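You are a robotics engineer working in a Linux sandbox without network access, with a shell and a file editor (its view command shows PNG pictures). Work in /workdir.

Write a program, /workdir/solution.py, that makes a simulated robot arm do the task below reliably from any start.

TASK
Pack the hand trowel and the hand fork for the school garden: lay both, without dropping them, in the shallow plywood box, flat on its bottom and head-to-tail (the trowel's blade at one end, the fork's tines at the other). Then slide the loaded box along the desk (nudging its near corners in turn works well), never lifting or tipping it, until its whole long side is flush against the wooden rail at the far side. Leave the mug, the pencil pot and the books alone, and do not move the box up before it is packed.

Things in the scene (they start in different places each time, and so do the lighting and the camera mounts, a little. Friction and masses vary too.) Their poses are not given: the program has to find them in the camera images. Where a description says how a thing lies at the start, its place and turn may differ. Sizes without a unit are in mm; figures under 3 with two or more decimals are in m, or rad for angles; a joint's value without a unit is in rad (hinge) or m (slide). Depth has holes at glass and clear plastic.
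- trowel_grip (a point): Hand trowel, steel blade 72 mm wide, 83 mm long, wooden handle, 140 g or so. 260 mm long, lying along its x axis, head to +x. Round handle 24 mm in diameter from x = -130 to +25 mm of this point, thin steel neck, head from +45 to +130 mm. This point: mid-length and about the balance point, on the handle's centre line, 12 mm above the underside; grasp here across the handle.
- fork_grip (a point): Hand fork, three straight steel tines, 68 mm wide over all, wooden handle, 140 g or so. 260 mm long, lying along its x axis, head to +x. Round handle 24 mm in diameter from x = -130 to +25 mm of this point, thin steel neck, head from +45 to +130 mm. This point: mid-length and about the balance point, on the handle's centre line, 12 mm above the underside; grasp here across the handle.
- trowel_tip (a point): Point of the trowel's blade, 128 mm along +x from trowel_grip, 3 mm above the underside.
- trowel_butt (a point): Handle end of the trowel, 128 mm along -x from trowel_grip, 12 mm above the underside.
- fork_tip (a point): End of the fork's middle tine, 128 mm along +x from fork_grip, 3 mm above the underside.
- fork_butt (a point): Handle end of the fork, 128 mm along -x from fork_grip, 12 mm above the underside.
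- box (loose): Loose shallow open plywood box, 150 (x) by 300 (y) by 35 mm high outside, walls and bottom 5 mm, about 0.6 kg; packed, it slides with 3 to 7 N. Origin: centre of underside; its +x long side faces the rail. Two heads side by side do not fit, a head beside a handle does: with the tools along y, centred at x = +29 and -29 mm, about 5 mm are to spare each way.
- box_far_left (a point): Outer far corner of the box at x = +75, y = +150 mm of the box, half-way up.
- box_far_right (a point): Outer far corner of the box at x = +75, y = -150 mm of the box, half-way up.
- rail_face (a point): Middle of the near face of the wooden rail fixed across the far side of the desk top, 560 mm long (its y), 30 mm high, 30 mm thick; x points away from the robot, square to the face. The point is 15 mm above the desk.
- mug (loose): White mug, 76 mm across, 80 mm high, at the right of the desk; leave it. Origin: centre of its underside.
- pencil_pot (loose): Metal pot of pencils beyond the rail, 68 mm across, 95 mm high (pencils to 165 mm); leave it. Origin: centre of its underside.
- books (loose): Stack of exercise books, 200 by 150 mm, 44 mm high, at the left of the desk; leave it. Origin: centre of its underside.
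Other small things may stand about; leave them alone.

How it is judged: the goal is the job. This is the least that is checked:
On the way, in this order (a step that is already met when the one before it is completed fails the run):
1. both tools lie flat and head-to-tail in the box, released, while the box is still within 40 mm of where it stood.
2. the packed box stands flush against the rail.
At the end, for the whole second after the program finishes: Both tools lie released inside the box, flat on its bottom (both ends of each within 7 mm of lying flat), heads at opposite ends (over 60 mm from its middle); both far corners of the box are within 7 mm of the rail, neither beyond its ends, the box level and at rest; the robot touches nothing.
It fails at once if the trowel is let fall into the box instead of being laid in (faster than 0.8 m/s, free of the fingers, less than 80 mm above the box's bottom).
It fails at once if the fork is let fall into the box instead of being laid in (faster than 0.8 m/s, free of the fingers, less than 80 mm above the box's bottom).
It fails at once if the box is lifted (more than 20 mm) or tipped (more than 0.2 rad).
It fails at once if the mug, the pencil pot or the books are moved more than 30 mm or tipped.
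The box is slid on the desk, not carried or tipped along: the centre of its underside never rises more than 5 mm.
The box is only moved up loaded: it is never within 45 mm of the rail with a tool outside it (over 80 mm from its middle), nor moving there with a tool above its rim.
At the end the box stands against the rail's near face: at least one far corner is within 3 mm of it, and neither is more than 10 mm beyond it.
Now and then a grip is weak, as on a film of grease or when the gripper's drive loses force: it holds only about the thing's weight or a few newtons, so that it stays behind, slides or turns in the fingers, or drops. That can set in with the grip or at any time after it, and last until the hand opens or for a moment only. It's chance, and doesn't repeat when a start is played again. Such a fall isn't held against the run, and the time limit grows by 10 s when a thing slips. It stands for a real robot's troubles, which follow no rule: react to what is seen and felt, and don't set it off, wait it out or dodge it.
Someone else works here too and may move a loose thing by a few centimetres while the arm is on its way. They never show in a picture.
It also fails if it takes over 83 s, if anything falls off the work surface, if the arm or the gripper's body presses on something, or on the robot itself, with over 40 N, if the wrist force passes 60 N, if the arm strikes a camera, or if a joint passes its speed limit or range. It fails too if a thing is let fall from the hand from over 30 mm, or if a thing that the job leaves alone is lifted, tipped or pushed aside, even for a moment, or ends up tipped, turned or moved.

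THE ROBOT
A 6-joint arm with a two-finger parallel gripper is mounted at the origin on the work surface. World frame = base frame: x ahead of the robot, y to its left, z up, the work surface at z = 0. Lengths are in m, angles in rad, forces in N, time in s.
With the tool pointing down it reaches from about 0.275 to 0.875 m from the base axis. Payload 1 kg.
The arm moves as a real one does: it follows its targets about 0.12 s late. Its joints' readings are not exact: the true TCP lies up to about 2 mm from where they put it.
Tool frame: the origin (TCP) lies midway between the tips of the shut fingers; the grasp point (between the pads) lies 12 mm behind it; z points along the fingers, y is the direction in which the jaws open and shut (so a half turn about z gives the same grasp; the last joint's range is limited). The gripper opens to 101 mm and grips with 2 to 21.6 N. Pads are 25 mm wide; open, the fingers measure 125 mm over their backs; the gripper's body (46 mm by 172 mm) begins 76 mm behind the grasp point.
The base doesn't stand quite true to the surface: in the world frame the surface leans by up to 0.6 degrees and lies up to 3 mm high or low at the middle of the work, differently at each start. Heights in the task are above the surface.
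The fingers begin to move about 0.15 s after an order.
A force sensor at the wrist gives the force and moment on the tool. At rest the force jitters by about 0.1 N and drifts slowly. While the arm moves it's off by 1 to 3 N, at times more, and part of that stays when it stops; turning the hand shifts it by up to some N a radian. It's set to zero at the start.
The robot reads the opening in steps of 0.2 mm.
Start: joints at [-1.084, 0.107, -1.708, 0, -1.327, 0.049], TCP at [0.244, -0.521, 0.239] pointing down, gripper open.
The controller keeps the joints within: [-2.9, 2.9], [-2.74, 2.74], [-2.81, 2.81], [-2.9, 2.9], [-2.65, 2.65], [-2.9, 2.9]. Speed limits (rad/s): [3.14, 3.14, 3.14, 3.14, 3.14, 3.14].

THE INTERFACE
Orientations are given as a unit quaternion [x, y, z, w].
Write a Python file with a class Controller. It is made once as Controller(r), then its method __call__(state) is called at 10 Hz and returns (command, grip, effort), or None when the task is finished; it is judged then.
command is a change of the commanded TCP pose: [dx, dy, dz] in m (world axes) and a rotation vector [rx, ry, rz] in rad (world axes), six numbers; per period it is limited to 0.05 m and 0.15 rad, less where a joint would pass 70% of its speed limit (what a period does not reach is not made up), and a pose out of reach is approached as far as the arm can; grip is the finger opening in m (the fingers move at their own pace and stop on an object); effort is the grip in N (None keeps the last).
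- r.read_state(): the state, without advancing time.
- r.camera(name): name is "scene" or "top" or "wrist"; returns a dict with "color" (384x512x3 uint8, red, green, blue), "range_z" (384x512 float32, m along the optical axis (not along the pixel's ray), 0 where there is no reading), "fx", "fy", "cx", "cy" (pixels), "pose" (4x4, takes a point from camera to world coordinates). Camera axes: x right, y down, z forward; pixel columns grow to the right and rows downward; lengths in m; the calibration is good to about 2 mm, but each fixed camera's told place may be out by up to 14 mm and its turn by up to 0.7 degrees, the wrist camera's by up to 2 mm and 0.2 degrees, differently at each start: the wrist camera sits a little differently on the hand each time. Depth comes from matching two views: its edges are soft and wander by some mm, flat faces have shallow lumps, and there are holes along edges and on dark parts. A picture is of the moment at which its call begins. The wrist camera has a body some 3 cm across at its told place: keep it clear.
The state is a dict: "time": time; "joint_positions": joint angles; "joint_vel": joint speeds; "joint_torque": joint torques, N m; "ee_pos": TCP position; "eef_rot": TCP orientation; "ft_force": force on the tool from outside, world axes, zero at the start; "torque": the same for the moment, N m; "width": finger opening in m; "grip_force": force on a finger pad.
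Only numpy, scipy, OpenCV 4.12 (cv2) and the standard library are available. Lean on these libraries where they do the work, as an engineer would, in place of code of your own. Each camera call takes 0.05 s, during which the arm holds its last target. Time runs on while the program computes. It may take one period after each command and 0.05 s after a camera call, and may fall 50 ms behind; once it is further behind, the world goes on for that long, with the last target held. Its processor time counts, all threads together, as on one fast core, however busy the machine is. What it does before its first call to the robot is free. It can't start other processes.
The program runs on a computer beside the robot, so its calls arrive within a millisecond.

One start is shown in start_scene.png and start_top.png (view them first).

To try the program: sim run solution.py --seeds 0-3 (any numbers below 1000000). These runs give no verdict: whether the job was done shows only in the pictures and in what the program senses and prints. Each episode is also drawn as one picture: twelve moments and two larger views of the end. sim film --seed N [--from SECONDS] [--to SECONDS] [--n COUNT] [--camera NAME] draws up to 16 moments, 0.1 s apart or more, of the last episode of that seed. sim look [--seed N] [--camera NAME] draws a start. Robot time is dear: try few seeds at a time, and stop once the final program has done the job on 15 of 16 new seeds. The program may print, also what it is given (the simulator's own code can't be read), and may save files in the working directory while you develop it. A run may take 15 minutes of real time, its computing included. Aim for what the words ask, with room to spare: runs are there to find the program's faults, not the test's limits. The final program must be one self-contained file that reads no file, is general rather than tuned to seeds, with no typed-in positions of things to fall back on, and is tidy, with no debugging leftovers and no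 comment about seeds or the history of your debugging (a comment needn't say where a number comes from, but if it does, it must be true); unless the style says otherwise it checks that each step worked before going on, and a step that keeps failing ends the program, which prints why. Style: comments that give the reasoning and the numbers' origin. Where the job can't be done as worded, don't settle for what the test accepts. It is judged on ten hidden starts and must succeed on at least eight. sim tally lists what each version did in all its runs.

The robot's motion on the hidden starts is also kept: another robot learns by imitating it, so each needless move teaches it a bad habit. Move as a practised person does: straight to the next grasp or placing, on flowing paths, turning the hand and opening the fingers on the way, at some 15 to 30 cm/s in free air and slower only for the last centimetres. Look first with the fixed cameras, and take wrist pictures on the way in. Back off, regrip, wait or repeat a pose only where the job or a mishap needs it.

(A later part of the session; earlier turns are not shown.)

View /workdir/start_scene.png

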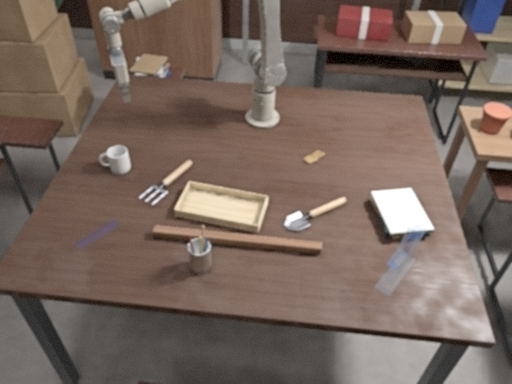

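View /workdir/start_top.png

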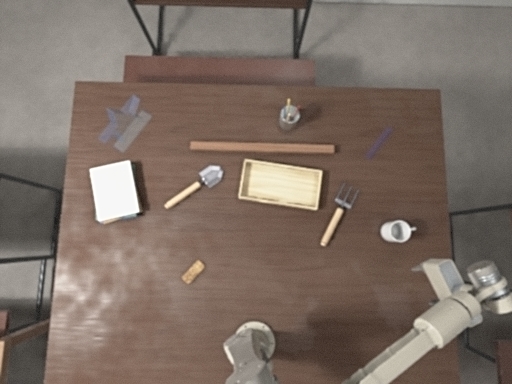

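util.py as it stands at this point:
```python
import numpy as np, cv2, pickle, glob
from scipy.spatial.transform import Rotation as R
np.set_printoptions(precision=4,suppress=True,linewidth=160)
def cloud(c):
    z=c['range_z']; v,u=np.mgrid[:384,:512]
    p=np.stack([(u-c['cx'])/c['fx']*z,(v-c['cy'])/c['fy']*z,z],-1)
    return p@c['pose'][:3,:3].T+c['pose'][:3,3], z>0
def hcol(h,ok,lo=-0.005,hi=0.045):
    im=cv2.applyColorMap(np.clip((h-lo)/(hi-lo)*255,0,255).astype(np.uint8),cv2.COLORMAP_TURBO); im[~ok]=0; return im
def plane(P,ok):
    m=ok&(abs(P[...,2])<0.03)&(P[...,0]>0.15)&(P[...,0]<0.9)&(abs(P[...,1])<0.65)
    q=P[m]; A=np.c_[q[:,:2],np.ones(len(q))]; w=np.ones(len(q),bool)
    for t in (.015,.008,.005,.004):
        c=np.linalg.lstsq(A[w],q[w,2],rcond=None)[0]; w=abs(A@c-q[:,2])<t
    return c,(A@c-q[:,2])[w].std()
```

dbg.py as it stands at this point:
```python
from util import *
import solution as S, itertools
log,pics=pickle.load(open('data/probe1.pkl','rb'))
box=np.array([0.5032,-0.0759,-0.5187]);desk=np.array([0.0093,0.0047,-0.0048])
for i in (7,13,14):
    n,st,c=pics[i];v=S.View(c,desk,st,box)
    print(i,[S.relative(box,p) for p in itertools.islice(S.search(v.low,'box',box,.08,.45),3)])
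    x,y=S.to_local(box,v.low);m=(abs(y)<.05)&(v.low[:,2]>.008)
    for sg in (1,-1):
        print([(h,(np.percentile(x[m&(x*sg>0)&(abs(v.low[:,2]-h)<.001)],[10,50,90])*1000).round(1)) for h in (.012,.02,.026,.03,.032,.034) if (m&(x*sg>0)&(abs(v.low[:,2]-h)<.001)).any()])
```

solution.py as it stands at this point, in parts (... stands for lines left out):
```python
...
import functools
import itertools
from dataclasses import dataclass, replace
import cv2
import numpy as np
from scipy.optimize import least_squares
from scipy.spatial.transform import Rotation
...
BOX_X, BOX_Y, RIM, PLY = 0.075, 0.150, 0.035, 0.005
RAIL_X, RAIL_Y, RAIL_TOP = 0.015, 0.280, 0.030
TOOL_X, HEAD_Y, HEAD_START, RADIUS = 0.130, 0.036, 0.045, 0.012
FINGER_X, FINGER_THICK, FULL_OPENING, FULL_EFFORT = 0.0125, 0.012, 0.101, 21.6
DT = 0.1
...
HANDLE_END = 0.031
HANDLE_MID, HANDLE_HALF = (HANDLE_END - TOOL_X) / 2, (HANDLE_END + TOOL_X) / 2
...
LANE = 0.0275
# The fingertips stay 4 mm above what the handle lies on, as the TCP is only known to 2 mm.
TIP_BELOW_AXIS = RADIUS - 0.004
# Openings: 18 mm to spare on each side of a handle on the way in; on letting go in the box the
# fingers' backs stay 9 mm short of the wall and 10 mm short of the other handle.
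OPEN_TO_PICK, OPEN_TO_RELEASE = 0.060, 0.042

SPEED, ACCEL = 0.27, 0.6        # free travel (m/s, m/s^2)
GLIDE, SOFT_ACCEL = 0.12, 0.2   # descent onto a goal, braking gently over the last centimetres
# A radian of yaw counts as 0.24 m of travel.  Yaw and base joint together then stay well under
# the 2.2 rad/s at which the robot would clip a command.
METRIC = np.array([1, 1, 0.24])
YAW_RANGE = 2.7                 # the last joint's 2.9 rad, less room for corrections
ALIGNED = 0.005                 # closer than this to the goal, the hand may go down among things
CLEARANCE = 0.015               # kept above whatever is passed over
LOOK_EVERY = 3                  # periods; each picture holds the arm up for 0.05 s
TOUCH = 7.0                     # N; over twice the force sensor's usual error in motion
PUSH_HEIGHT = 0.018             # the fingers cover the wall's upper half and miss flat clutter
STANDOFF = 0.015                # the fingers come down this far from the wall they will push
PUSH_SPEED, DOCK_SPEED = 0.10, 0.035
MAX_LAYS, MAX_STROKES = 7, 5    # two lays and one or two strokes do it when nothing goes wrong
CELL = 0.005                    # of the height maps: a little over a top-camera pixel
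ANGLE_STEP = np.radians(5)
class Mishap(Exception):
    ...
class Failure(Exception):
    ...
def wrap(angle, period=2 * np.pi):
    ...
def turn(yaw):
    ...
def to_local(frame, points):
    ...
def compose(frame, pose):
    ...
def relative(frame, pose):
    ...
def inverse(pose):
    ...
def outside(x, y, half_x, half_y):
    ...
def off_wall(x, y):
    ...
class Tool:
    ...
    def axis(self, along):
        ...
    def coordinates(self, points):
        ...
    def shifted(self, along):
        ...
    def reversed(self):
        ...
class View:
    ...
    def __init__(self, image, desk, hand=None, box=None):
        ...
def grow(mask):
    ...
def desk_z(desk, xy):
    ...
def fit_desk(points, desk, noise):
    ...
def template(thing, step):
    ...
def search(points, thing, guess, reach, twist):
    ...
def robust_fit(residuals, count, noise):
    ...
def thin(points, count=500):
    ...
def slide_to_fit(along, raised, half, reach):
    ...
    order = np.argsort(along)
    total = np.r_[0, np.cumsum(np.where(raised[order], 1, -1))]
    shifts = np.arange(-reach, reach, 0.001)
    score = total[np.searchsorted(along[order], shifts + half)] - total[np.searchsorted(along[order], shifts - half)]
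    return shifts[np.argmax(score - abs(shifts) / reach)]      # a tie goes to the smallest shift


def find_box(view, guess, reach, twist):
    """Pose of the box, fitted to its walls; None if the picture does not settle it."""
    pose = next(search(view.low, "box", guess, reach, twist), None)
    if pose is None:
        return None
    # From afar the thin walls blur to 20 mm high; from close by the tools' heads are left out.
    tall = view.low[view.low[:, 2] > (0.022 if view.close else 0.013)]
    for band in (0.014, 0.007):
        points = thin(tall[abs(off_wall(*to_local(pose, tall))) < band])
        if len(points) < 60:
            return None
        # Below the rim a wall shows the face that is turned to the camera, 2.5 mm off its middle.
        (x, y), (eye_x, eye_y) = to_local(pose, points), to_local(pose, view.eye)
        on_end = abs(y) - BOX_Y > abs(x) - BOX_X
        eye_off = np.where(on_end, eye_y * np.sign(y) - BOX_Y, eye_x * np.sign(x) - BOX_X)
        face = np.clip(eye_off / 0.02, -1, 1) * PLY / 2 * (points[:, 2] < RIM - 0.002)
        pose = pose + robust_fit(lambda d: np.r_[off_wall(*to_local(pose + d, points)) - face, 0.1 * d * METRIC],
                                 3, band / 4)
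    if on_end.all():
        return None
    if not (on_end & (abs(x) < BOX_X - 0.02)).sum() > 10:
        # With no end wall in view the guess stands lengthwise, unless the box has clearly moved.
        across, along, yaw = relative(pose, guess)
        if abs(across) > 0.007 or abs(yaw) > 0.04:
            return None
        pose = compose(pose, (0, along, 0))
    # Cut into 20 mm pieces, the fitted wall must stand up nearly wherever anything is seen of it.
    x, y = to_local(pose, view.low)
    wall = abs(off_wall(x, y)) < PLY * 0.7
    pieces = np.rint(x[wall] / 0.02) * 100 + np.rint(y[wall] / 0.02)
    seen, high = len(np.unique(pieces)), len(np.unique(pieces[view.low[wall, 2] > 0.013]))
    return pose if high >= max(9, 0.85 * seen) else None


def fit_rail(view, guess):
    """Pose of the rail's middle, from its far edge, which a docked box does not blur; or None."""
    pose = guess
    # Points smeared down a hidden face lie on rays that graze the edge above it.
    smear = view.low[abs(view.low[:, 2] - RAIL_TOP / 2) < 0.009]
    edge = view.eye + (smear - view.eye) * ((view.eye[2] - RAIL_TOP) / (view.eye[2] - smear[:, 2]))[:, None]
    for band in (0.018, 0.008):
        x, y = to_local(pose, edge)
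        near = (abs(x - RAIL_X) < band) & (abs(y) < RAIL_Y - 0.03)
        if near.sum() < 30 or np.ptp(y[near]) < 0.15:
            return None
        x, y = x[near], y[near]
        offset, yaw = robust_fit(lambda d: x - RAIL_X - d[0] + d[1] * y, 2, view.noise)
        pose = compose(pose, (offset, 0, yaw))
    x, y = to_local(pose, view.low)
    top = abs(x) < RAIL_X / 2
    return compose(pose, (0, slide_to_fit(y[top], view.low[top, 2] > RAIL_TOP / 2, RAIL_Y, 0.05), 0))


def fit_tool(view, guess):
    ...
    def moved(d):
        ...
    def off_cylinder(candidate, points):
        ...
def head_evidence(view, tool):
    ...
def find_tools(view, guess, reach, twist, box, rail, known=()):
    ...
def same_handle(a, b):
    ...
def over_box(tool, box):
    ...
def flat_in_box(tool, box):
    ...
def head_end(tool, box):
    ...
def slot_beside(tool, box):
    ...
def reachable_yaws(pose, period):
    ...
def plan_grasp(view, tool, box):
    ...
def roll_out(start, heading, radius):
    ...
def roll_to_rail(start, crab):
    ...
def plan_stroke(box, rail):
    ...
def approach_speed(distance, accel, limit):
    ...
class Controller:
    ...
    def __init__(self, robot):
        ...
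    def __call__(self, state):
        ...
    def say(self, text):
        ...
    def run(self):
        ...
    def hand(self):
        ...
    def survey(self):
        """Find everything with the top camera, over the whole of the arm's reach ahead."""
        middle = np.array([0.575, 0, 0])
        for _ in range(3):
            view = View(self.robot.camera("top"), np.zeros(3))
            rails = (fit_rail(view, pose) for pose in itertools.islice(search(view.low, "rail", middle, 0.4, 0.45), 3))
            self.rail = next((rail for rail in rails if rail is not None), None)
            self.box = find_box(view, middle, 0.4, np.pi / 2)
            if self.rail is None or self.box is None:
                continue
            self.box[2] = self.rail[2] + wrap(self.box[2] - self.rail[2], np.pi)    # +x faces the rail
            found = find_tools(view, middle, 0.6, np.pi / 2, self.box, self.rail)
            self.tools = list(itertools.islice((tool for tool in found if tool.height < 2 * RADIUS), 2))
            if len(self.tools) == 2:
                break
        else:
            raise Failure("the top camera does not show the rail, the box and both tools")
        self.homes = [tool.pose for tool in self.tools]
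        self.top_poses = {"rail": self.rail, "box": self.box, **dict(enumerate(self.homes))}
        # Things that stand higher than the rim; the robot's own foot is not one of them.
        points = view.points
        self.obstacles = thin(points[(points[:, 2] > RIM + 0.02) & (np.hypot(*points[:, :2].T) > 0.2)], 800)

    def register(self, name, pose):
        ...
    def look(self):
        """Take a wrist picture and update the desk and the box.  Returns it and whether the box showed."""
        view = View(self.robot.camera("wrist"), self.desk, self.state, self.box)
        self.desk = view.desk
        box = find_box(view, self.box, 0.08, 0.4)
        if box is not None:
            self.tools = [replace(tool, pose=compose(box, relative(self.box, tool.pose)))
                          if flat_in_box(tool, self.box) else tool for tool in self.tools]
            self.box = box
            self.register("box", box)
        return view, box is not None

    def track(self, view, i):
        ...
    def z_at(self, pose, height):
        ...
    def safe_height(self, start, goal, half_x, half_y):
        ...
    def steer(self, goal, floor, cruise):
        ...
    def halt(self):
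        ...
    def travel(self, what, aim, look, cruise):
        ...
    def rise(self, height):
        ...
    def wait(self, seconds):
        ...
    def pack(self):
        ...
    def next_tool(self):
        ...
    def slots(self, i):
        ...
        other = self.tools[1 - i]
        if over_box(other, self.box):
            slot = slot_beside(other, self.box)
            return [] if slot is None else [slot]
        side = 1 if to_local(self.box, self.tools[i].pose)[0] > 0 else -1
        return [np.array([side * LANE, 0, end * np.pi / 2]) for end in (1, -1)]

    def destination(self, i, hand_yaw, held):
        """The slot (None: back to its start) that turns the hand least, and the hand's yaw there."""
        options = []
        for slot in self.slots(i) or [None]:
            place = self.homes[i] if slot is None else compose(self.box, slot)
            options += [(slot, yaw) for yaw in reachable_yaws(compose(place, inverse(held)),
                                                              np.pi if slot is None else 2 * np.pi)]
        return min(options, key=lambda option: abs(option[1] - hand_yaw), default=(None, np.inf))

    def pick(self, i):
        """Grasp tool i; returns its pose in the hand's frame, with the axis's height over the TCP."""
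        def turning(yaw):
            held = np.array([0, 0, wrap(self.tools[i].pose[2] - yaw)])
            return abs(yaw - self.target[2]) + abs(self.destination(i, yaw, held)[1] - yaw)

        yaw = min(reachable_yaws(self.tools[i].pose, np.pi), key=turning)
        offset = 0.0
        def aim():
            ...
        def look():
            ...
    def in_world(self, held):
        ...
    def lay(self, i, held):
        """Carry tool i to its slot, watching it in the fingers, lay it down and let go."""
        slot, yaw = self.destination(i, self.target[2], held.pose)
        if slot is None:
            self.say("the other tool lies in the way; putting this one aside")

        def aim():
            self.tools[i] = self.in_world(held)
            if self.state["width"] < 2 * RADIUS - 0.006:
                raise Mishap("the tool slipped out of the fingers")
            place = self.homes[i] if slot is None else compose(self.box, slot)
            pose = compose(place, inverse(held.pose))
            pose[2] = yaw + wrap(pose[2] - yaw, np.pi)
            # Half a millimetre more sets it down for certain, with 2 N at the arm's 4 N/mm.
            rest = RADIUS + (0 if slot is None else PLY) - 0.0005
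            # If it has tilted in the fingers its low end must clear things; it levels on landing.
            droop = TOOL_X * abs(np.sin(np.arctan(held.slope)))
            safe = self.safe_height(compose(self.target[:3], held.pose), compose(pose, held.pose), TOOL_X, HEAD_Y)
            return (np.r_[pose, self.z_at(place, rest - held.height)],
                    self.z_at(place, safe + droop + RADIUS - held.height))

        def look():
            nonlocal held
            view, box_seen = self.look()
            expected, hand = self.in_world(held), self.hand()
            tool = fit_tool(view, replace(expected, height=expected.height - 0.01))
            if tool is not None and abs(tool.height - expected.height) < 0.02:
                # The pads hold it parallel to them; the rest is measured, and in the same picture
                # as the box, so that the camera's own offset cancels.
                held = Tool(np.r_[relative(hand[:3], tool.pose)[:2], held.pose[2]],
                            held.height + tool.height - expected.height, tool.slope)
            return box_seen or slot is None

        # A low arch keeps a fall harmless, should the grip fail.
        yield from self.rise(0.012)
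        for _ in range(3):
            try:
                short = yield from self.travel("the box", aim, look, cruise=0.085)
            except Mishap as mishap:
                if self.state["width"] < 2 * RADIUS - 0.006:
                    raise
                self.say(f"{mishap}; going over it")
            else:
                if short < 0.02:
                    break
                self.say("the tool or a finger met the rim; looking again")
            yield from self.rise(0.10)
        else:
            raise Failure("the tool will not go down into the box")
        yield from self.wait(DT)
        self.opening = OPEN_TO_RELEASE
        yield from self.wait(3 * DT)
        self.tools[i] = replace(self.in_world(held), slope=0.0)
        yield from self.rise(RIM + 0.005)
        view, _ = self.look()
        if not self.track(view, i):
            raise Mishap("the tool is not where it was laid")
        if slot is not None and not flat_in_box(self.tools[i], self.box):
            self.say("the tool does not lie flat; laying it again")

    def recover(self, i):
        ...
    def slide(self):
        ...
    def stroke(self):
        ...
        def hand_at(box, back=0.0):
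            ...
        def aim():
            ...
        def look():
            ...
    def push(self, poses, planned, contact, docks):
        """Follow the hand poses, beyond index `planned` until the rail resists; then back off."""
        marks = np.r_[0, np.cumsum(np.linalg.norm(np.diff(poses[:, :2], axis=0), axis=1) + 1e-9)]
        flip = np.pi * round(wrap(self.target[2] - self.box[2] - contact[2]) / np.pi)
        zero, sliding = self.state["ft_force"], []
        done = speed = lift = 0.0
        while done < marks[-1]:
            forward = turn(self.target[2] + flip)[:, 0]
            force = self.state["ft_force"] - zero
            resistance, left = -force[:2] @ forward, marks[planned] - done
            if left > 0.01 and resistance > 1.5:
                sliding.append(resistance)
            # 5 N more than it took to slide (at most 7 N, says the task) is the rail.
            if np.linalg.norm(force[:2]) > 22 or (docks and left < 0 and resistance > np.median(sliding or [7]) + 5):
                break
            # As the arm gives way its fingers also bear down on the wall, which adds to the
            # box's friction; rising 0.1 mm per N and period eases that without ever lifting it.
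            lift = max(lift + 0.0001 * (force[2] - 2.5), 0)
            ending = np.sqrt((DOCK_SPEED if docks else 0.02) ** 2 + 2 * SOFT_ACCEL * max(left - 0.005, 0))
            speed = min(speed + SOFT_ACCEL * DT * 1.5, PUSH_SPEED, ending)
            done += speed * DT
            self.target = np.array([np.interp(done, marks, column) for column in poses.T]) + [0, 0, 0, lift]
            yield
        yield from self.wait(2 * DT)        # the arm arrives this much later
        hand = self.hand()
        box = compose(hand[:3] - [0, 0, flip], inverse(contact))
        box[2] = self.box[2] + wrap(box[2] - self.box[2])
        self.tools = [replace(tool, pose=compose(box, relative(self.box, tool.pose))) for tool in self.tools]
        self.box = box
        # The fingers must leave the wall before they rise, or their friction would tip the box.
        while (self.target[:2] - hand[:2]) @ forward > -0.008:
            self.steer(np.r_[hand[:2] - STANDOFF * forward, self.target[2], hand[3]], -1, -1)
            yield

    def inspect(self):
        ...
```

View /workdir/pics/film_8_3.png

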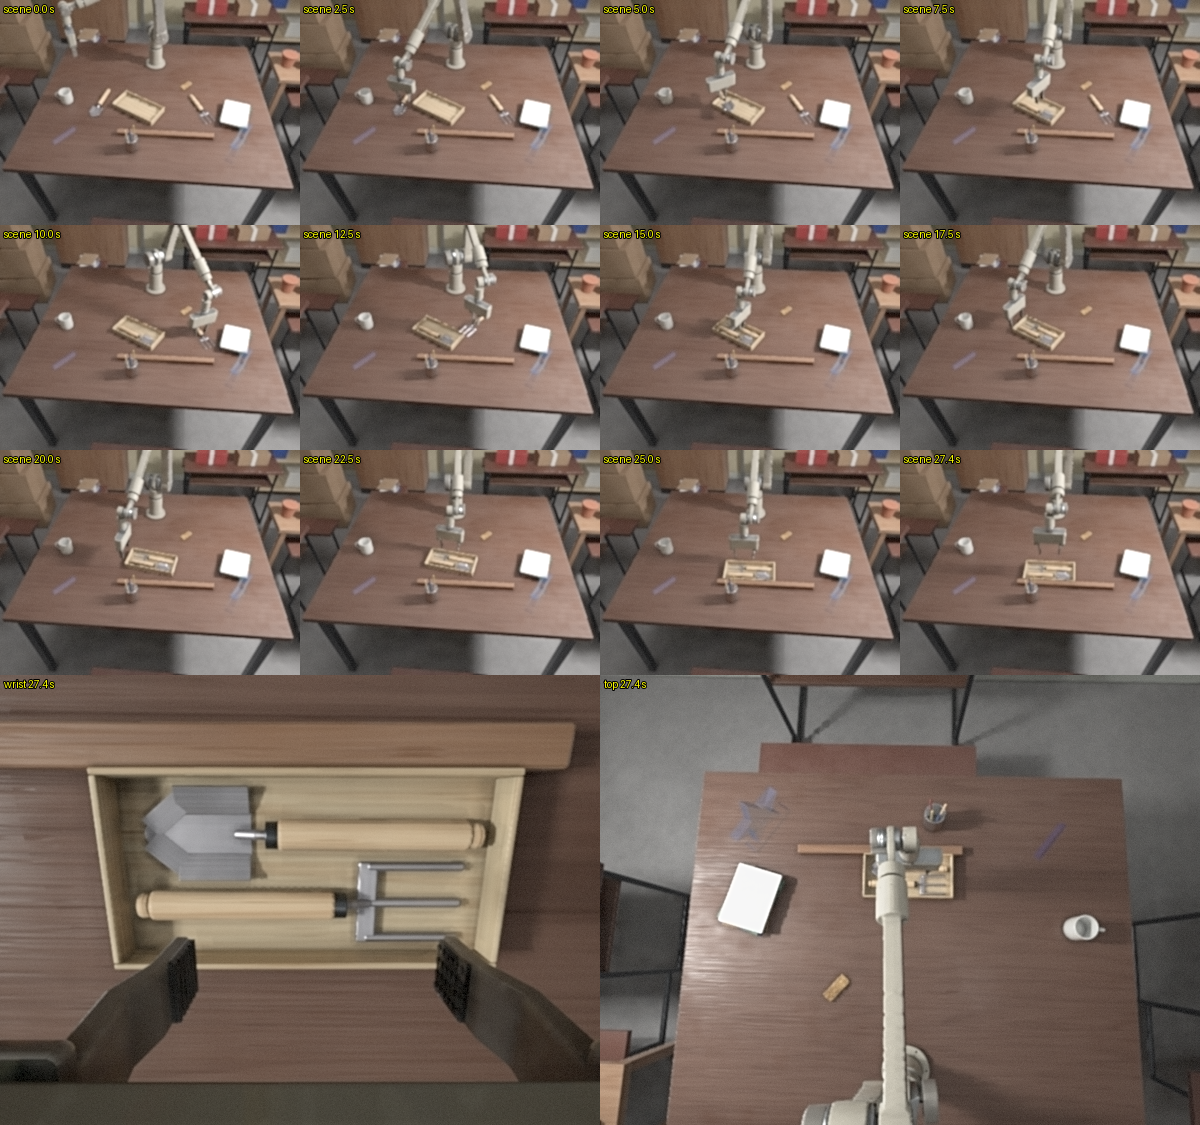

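```bash
cd /workdir; cat > dbg.py <<'E'
from util import *
import solution as S, itertools
log,pics=pickle.load(open('data/run_8222816293.pkl','rb'))
p=pics[-2];v=S.View(p['im'],p['desk'],p['state'],p['box']);print(p['box'],p['rail'])
print(S.find_box(v,p['box'],.08,.4),S.fit_rail(v,p['rail']),list(itertools.islice(S.search(v.low,'box',p['box'],.08,.4),2)))
x,y=S.to_local(p['rail'],v.low);m=abs(y+.1)<.1
for a in np.arange(-.03,.035,.003):
    k=m&(abs(x-a)<.0015);print(round(a,3),k.sum(),np.percentile(v.low[k,2],[10,50,90]) if k.any() else '')
P,ok=cloud(p['im']);cv2.imwrite('m.png',cv2.resize(hcol(P[...,2],ok),None,fx=2,fy=2,interpolation=0))
E
python3 dbg.py
```

View /workdir/m.png

```text
[0.6241 0.0044 0.0032] [0.7126 0.1027 0.005 ]
None [0.7121 0.0937 0.0031] [array([0.6241, 0.0044, 0.    ]), array([0.6241, 0.0444, 0.    ])]
-0.03 228 [0.0041 0.0053 0.014 ]
-0.027 170 [0.0041 0.0058 0.0145]
-0.024 171 [0.004  0.0049 0.0063]
-0.021 350 [0.0046 0.0081 0.0241]
-0.018 269 [0.0311 0.0342 0.0354]
-0.015 234 [0.0301 0.0324 0.0345]
-0.012 249 [0.0285 0.0294 0.0305]
-0.009 249 [0.0288 0.0297 0.0308]
-0.006 250 [0.0287 0.0298 0.0308]
-0.003 251 [0.0288 0.0297 0.0306]
-0.0 252 [0.0288 0.0297 0.0307]
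0.003 256 [0.0287 0.0297 0.0307]
0.006 268 [0.0287 0.0298 0.0308]
0.009 290 [0.0288 0.0298 0.0306]
0.012 212 [0.0285 0.0294 0.0302]
0.015 118 [0.0198 0.0261 0.0286]
0.018 78 [0.0082 0.0125 0.0173]
0.021 122 [0.0001 0.0013 0.0047]
0.024 171 [-0.0009  0.      0.0011]
0.027 214 [-0.0011 -0.0001  0.0009]
0.03 229 [-0.0012 -0.      0.0009]
0.033 229 [-0.0012 -0.0002  0.0007]
```

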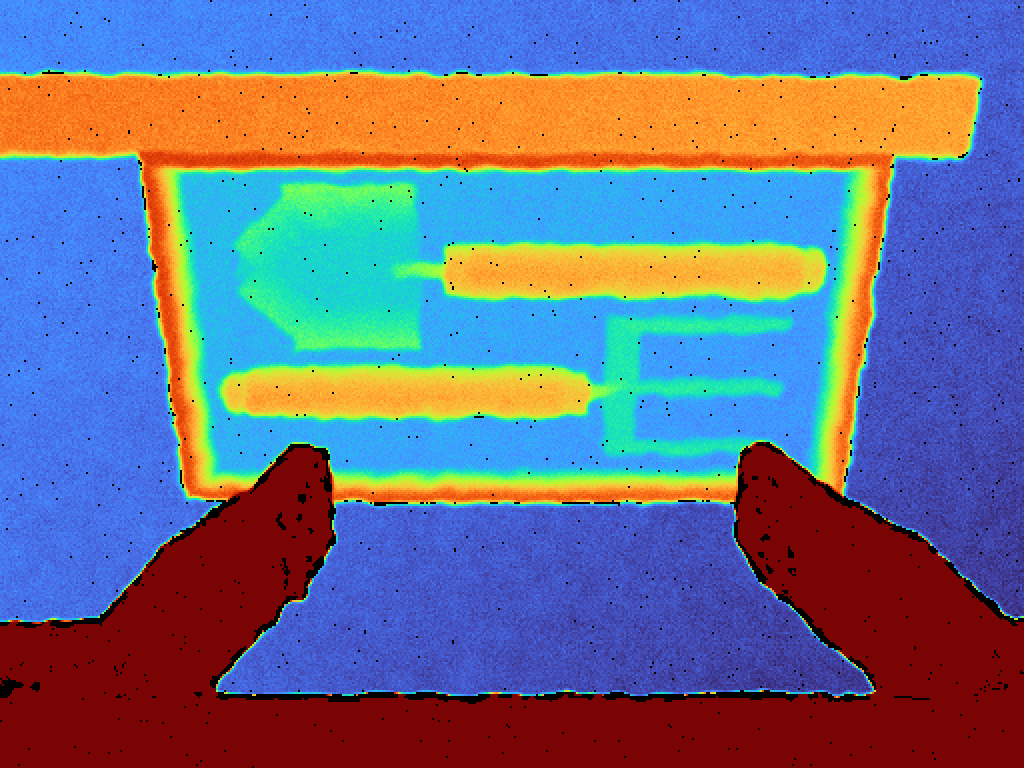

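```bash
cd /workdir; cat > ed.py <<'E'
class Ed:
    def __enter__(s): s.s=open('/workdir/solution.py').read(); return s
    def __call__(s,a,b):
        assert s.s.count(a)==1,(s.s.count(a),a)
        s.s=s.s.replace(a,b)
    def between(s,a,b,new):
        i=s.s.index(a); j=s.s.index(b,i); s.s=s.s[:i]+new+s.s[j:]
    def __exit__(s,t,*a):
        if t is None:
            open('/workdir/solution.py','w').write(s.s); open('/workdir/dev.py','w').write(s.s+open('/workdir/devtail.py').read())
E
python3 - <<'E'
from ed import Ed
with Ed() as rep:
    rep('def find_box(view, guess, reach, twist):','def find_box(view, guess, reach, twist, rail):')
    rep('''    tall = view.low[view.low[:, 2] > (0.022 if view.close else 0.013)]
''','''    tall = view.low[view.low[:, 2] > (0.022 if view.close else 0.013)]
    # The rail's top, 5 mm below the rim, adjoins the wall of a docked box.
    tall = tall[(outside(*to_local(rail, tall), RAIL_X, RAIL_Y) > 0.008) | (tall[:, 2] > RIM - 0.002)]
''')
    rep("* PLY / 2 * (points[:, 2] < RIM - 0.002)","* PLY / 2 * (points[:, 2] < RIM - 0.002) * view.close")
    rep("        # Below the rim a wall shows the face that is turned to the camera, 2.5 mm off its middle.\n","        # From close by a wall shows the face that is turned to the camera, 2.5 mm off its middle.\n")
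    rep("view.low[top, 2] > RAIL_TOP / 2, RAIL_Y","view.low[top, 2] > RAIL_TOP - 4 * view.noise, RAIL_Y")
    rep('''            self.box = find_box(view, middle, 0.4, np.pi / 2)
            if self.rail is None or self.box is None:
''','''            self.box = None if self.rail is None else find_box(view, middle, 0.4, np.pi / 2, self.rail)
            if self.box is None:
''')
    rep("find_box(view, self.box, 0.08, 0.4)","find_box(view, self.box, 0.08, 0.4, self.rail)")
    rep.between("SPEED, ACCEL =","GLIDE,","SPEED, ACCEL = 0.29, 0.6        # free travel (m/s, m/s^2)\n")
    rep.between("# A radian of yaw counts","YAW_RANGE",'''# A radian of yaw counts as 0.2 m of travel.  The hand then turns by under 0.15 rad a period and,
# even against the base joint, under 2.2 rad/s: the limits at which the robot would clip a command.
METRIC = np.array([1, 1, 0.2])
''')
    rep.between("    def destination(","    def pick(",'''    def destination(self, i, hand_yaw, held):
        """Least turning, the slot that needs it (None: back to its start) and the hand's yaw there."""
        options, other = [(np.inf, None, hand_yaw)], self.tools[1 - i]
        for slot in self.slots(i) or [None]:
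            place = self.homes[i] if slot is None else compose(self.box, slot)
            # The first tool's direction also settles how far the second must be turned.
            later = 0 if over_box(other, self.box) else abs(wrap(place[2] + np.pi - other.pose[2]))
            yaws = reachable_yaws(compose(place, inverse(held)), np.pi if slot is None else 2 * np.pi)
            options += [(abs(yaw - hand_yaw) + later, slot, yaw) for yaw in yaws]
        return min(options, key=lambda option: option[0])

''')
    rep("abs(self.destination(i, yaw, held)[1] - yaw)","self.destination(i, yaw, held)[0]")
    rep("slot, yaw = self.destination(","_, slot, yaw = self.destination(")
    rep.between("            # As the arm gives way its","            ending =",'''            # As the arm gives way its fingers rub up or down the wall, which would lift the box or
            # add to its friction; yielding 0.1 mm per N and period keeps that between 0 and 2.5 N.
            lift = np.clip(lift + 0.0001 * (force[2] - np.clip(force[2], 0, 2.5)), -0.004, 0.004)
''')
E
sed -i 's/p\[.box.\],.08,.4),S.fit/p["box"],.08,.4,p["rail"]),S.fit/' dbg.py; python3 dbg.py | head -2;  sim run dev.py --seeds 4-7
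```

```text
[0.6241 0.0044 0.0032] [0.7126 0.1027 0.005 ]
[0.6231 0.0054 0.0034] [0.7121 0.1027 0.0031] [array([0.6241, 0.0044, 0.    ]), array([0.6241, 0.0444, 0.    ])]
seed 4: ran (20.95 s, 0.15 s of it while the program computed)
  peaks (forces smoothed over 0.04 s; joint_speed as a share of its limit): {'wrist_N': 23.22, 'joint_speed': 0.44}
  printed:
     14.4 s  both tools lie flat and head-to-tail in the box
     19.6 s  far corners -1.4 and -0.1 mm from the rail, 29 mm within its ends
     19.6 s  done
    run_8301628504.pkl
    tools in box [([-0.0273, -0.0003, 1.5655], 0.0162, -0.003), ([0.0277, 0.0017, -1.5683], 0.0164, -0.003)] {0: [0.014, -0.008], 'box': [0.009, -0.003], 1: [0.013, -0.002]}
seed 5: ran (25.84 s, 0.14 s of it while the program computed)
  peaks (forces smoothed over 0.04 s; joint_speed as a share of its limit): {'wrist_N': 15.02, 'joint_speed': 0.46}
  printed:
     11.9 s  the tool slipped out of the fingers; trying again
     18.6 s  both tools lie flat and head-to-tail in the box
     24.4 s  far corners -1.2 and -0.4 mm from the rail, 38 mm within its ends
     24.4 s  done
    run_8315204498.pkl
    tools in box [([0.0288, -0.0009, -1.5652], 0.0163, -0.003), ([-0.0269, -0.0015, 1.5727], 0.0166, 0.003)] {0: [0.001, -0.0], 'box': [0.002, -0.001], 1: [-0.0, -0.003]}
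seed 6: ran (22.3 s, 0.15 s of it while the program computed)
  peaks (forces smoothed over 0.04 s; joint_speed as a share of its limit): {'wrist_N': 16.46, 'joint_speed': 0.44}
  printed:
     15.1 s  both tools lie flat and head-to-tail in the box
     20.9 s  far corners 1.7 and -1.1 mm from the rail, 45 mm within its ends
     20.9 s  done
    run_8306133963.pkl
    tools in box [([0.0309, -0.0067, 1.5879], 0.0168, 0.001), ([-0.0241, -0.0044, -1.5568], 0.0167, 0.001)] {0: [-0.006, -0.005], 'box': [0.004, 0.007], 1: [0.027, 0.016]}
seed 7: ran (21.43 s, 0.13 s of it while the program computed)
  peaks (forces smoothed over 0.04 s; joint_speed as a share of its limit): {'wrist_N': 14.22, 'joint_speed': 0.43}
  printed:
     14.8 s  both tools lie flat and head-to-tail in the box
     20.0 s  far corners -1.7 and -1.6 mm from the rail, 57 mm within its ends
     20.0 s  done
    run_8305378948.pkl
    tools in box [([-0.0274, -0.0014, 1.575], 0.0161, -0.001), ([0.0286, 0.0021, -1.5632], 0.0163, -0.0)] {0: [0.004, 0.0], 'box': [0.001, 0.002], 1: [0.005, 0.004]}
seed 4 drawn, picture: /workdir/pics/film_12_4.png
seed 5 drawn, picture: /workdir/pics/film_12_5.png
seed 6 drawn, picture: /workdir/pics/film_12_6.png
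seed 7 drawn, picture: /workdir/pics/film_12_7.png
4 run
```

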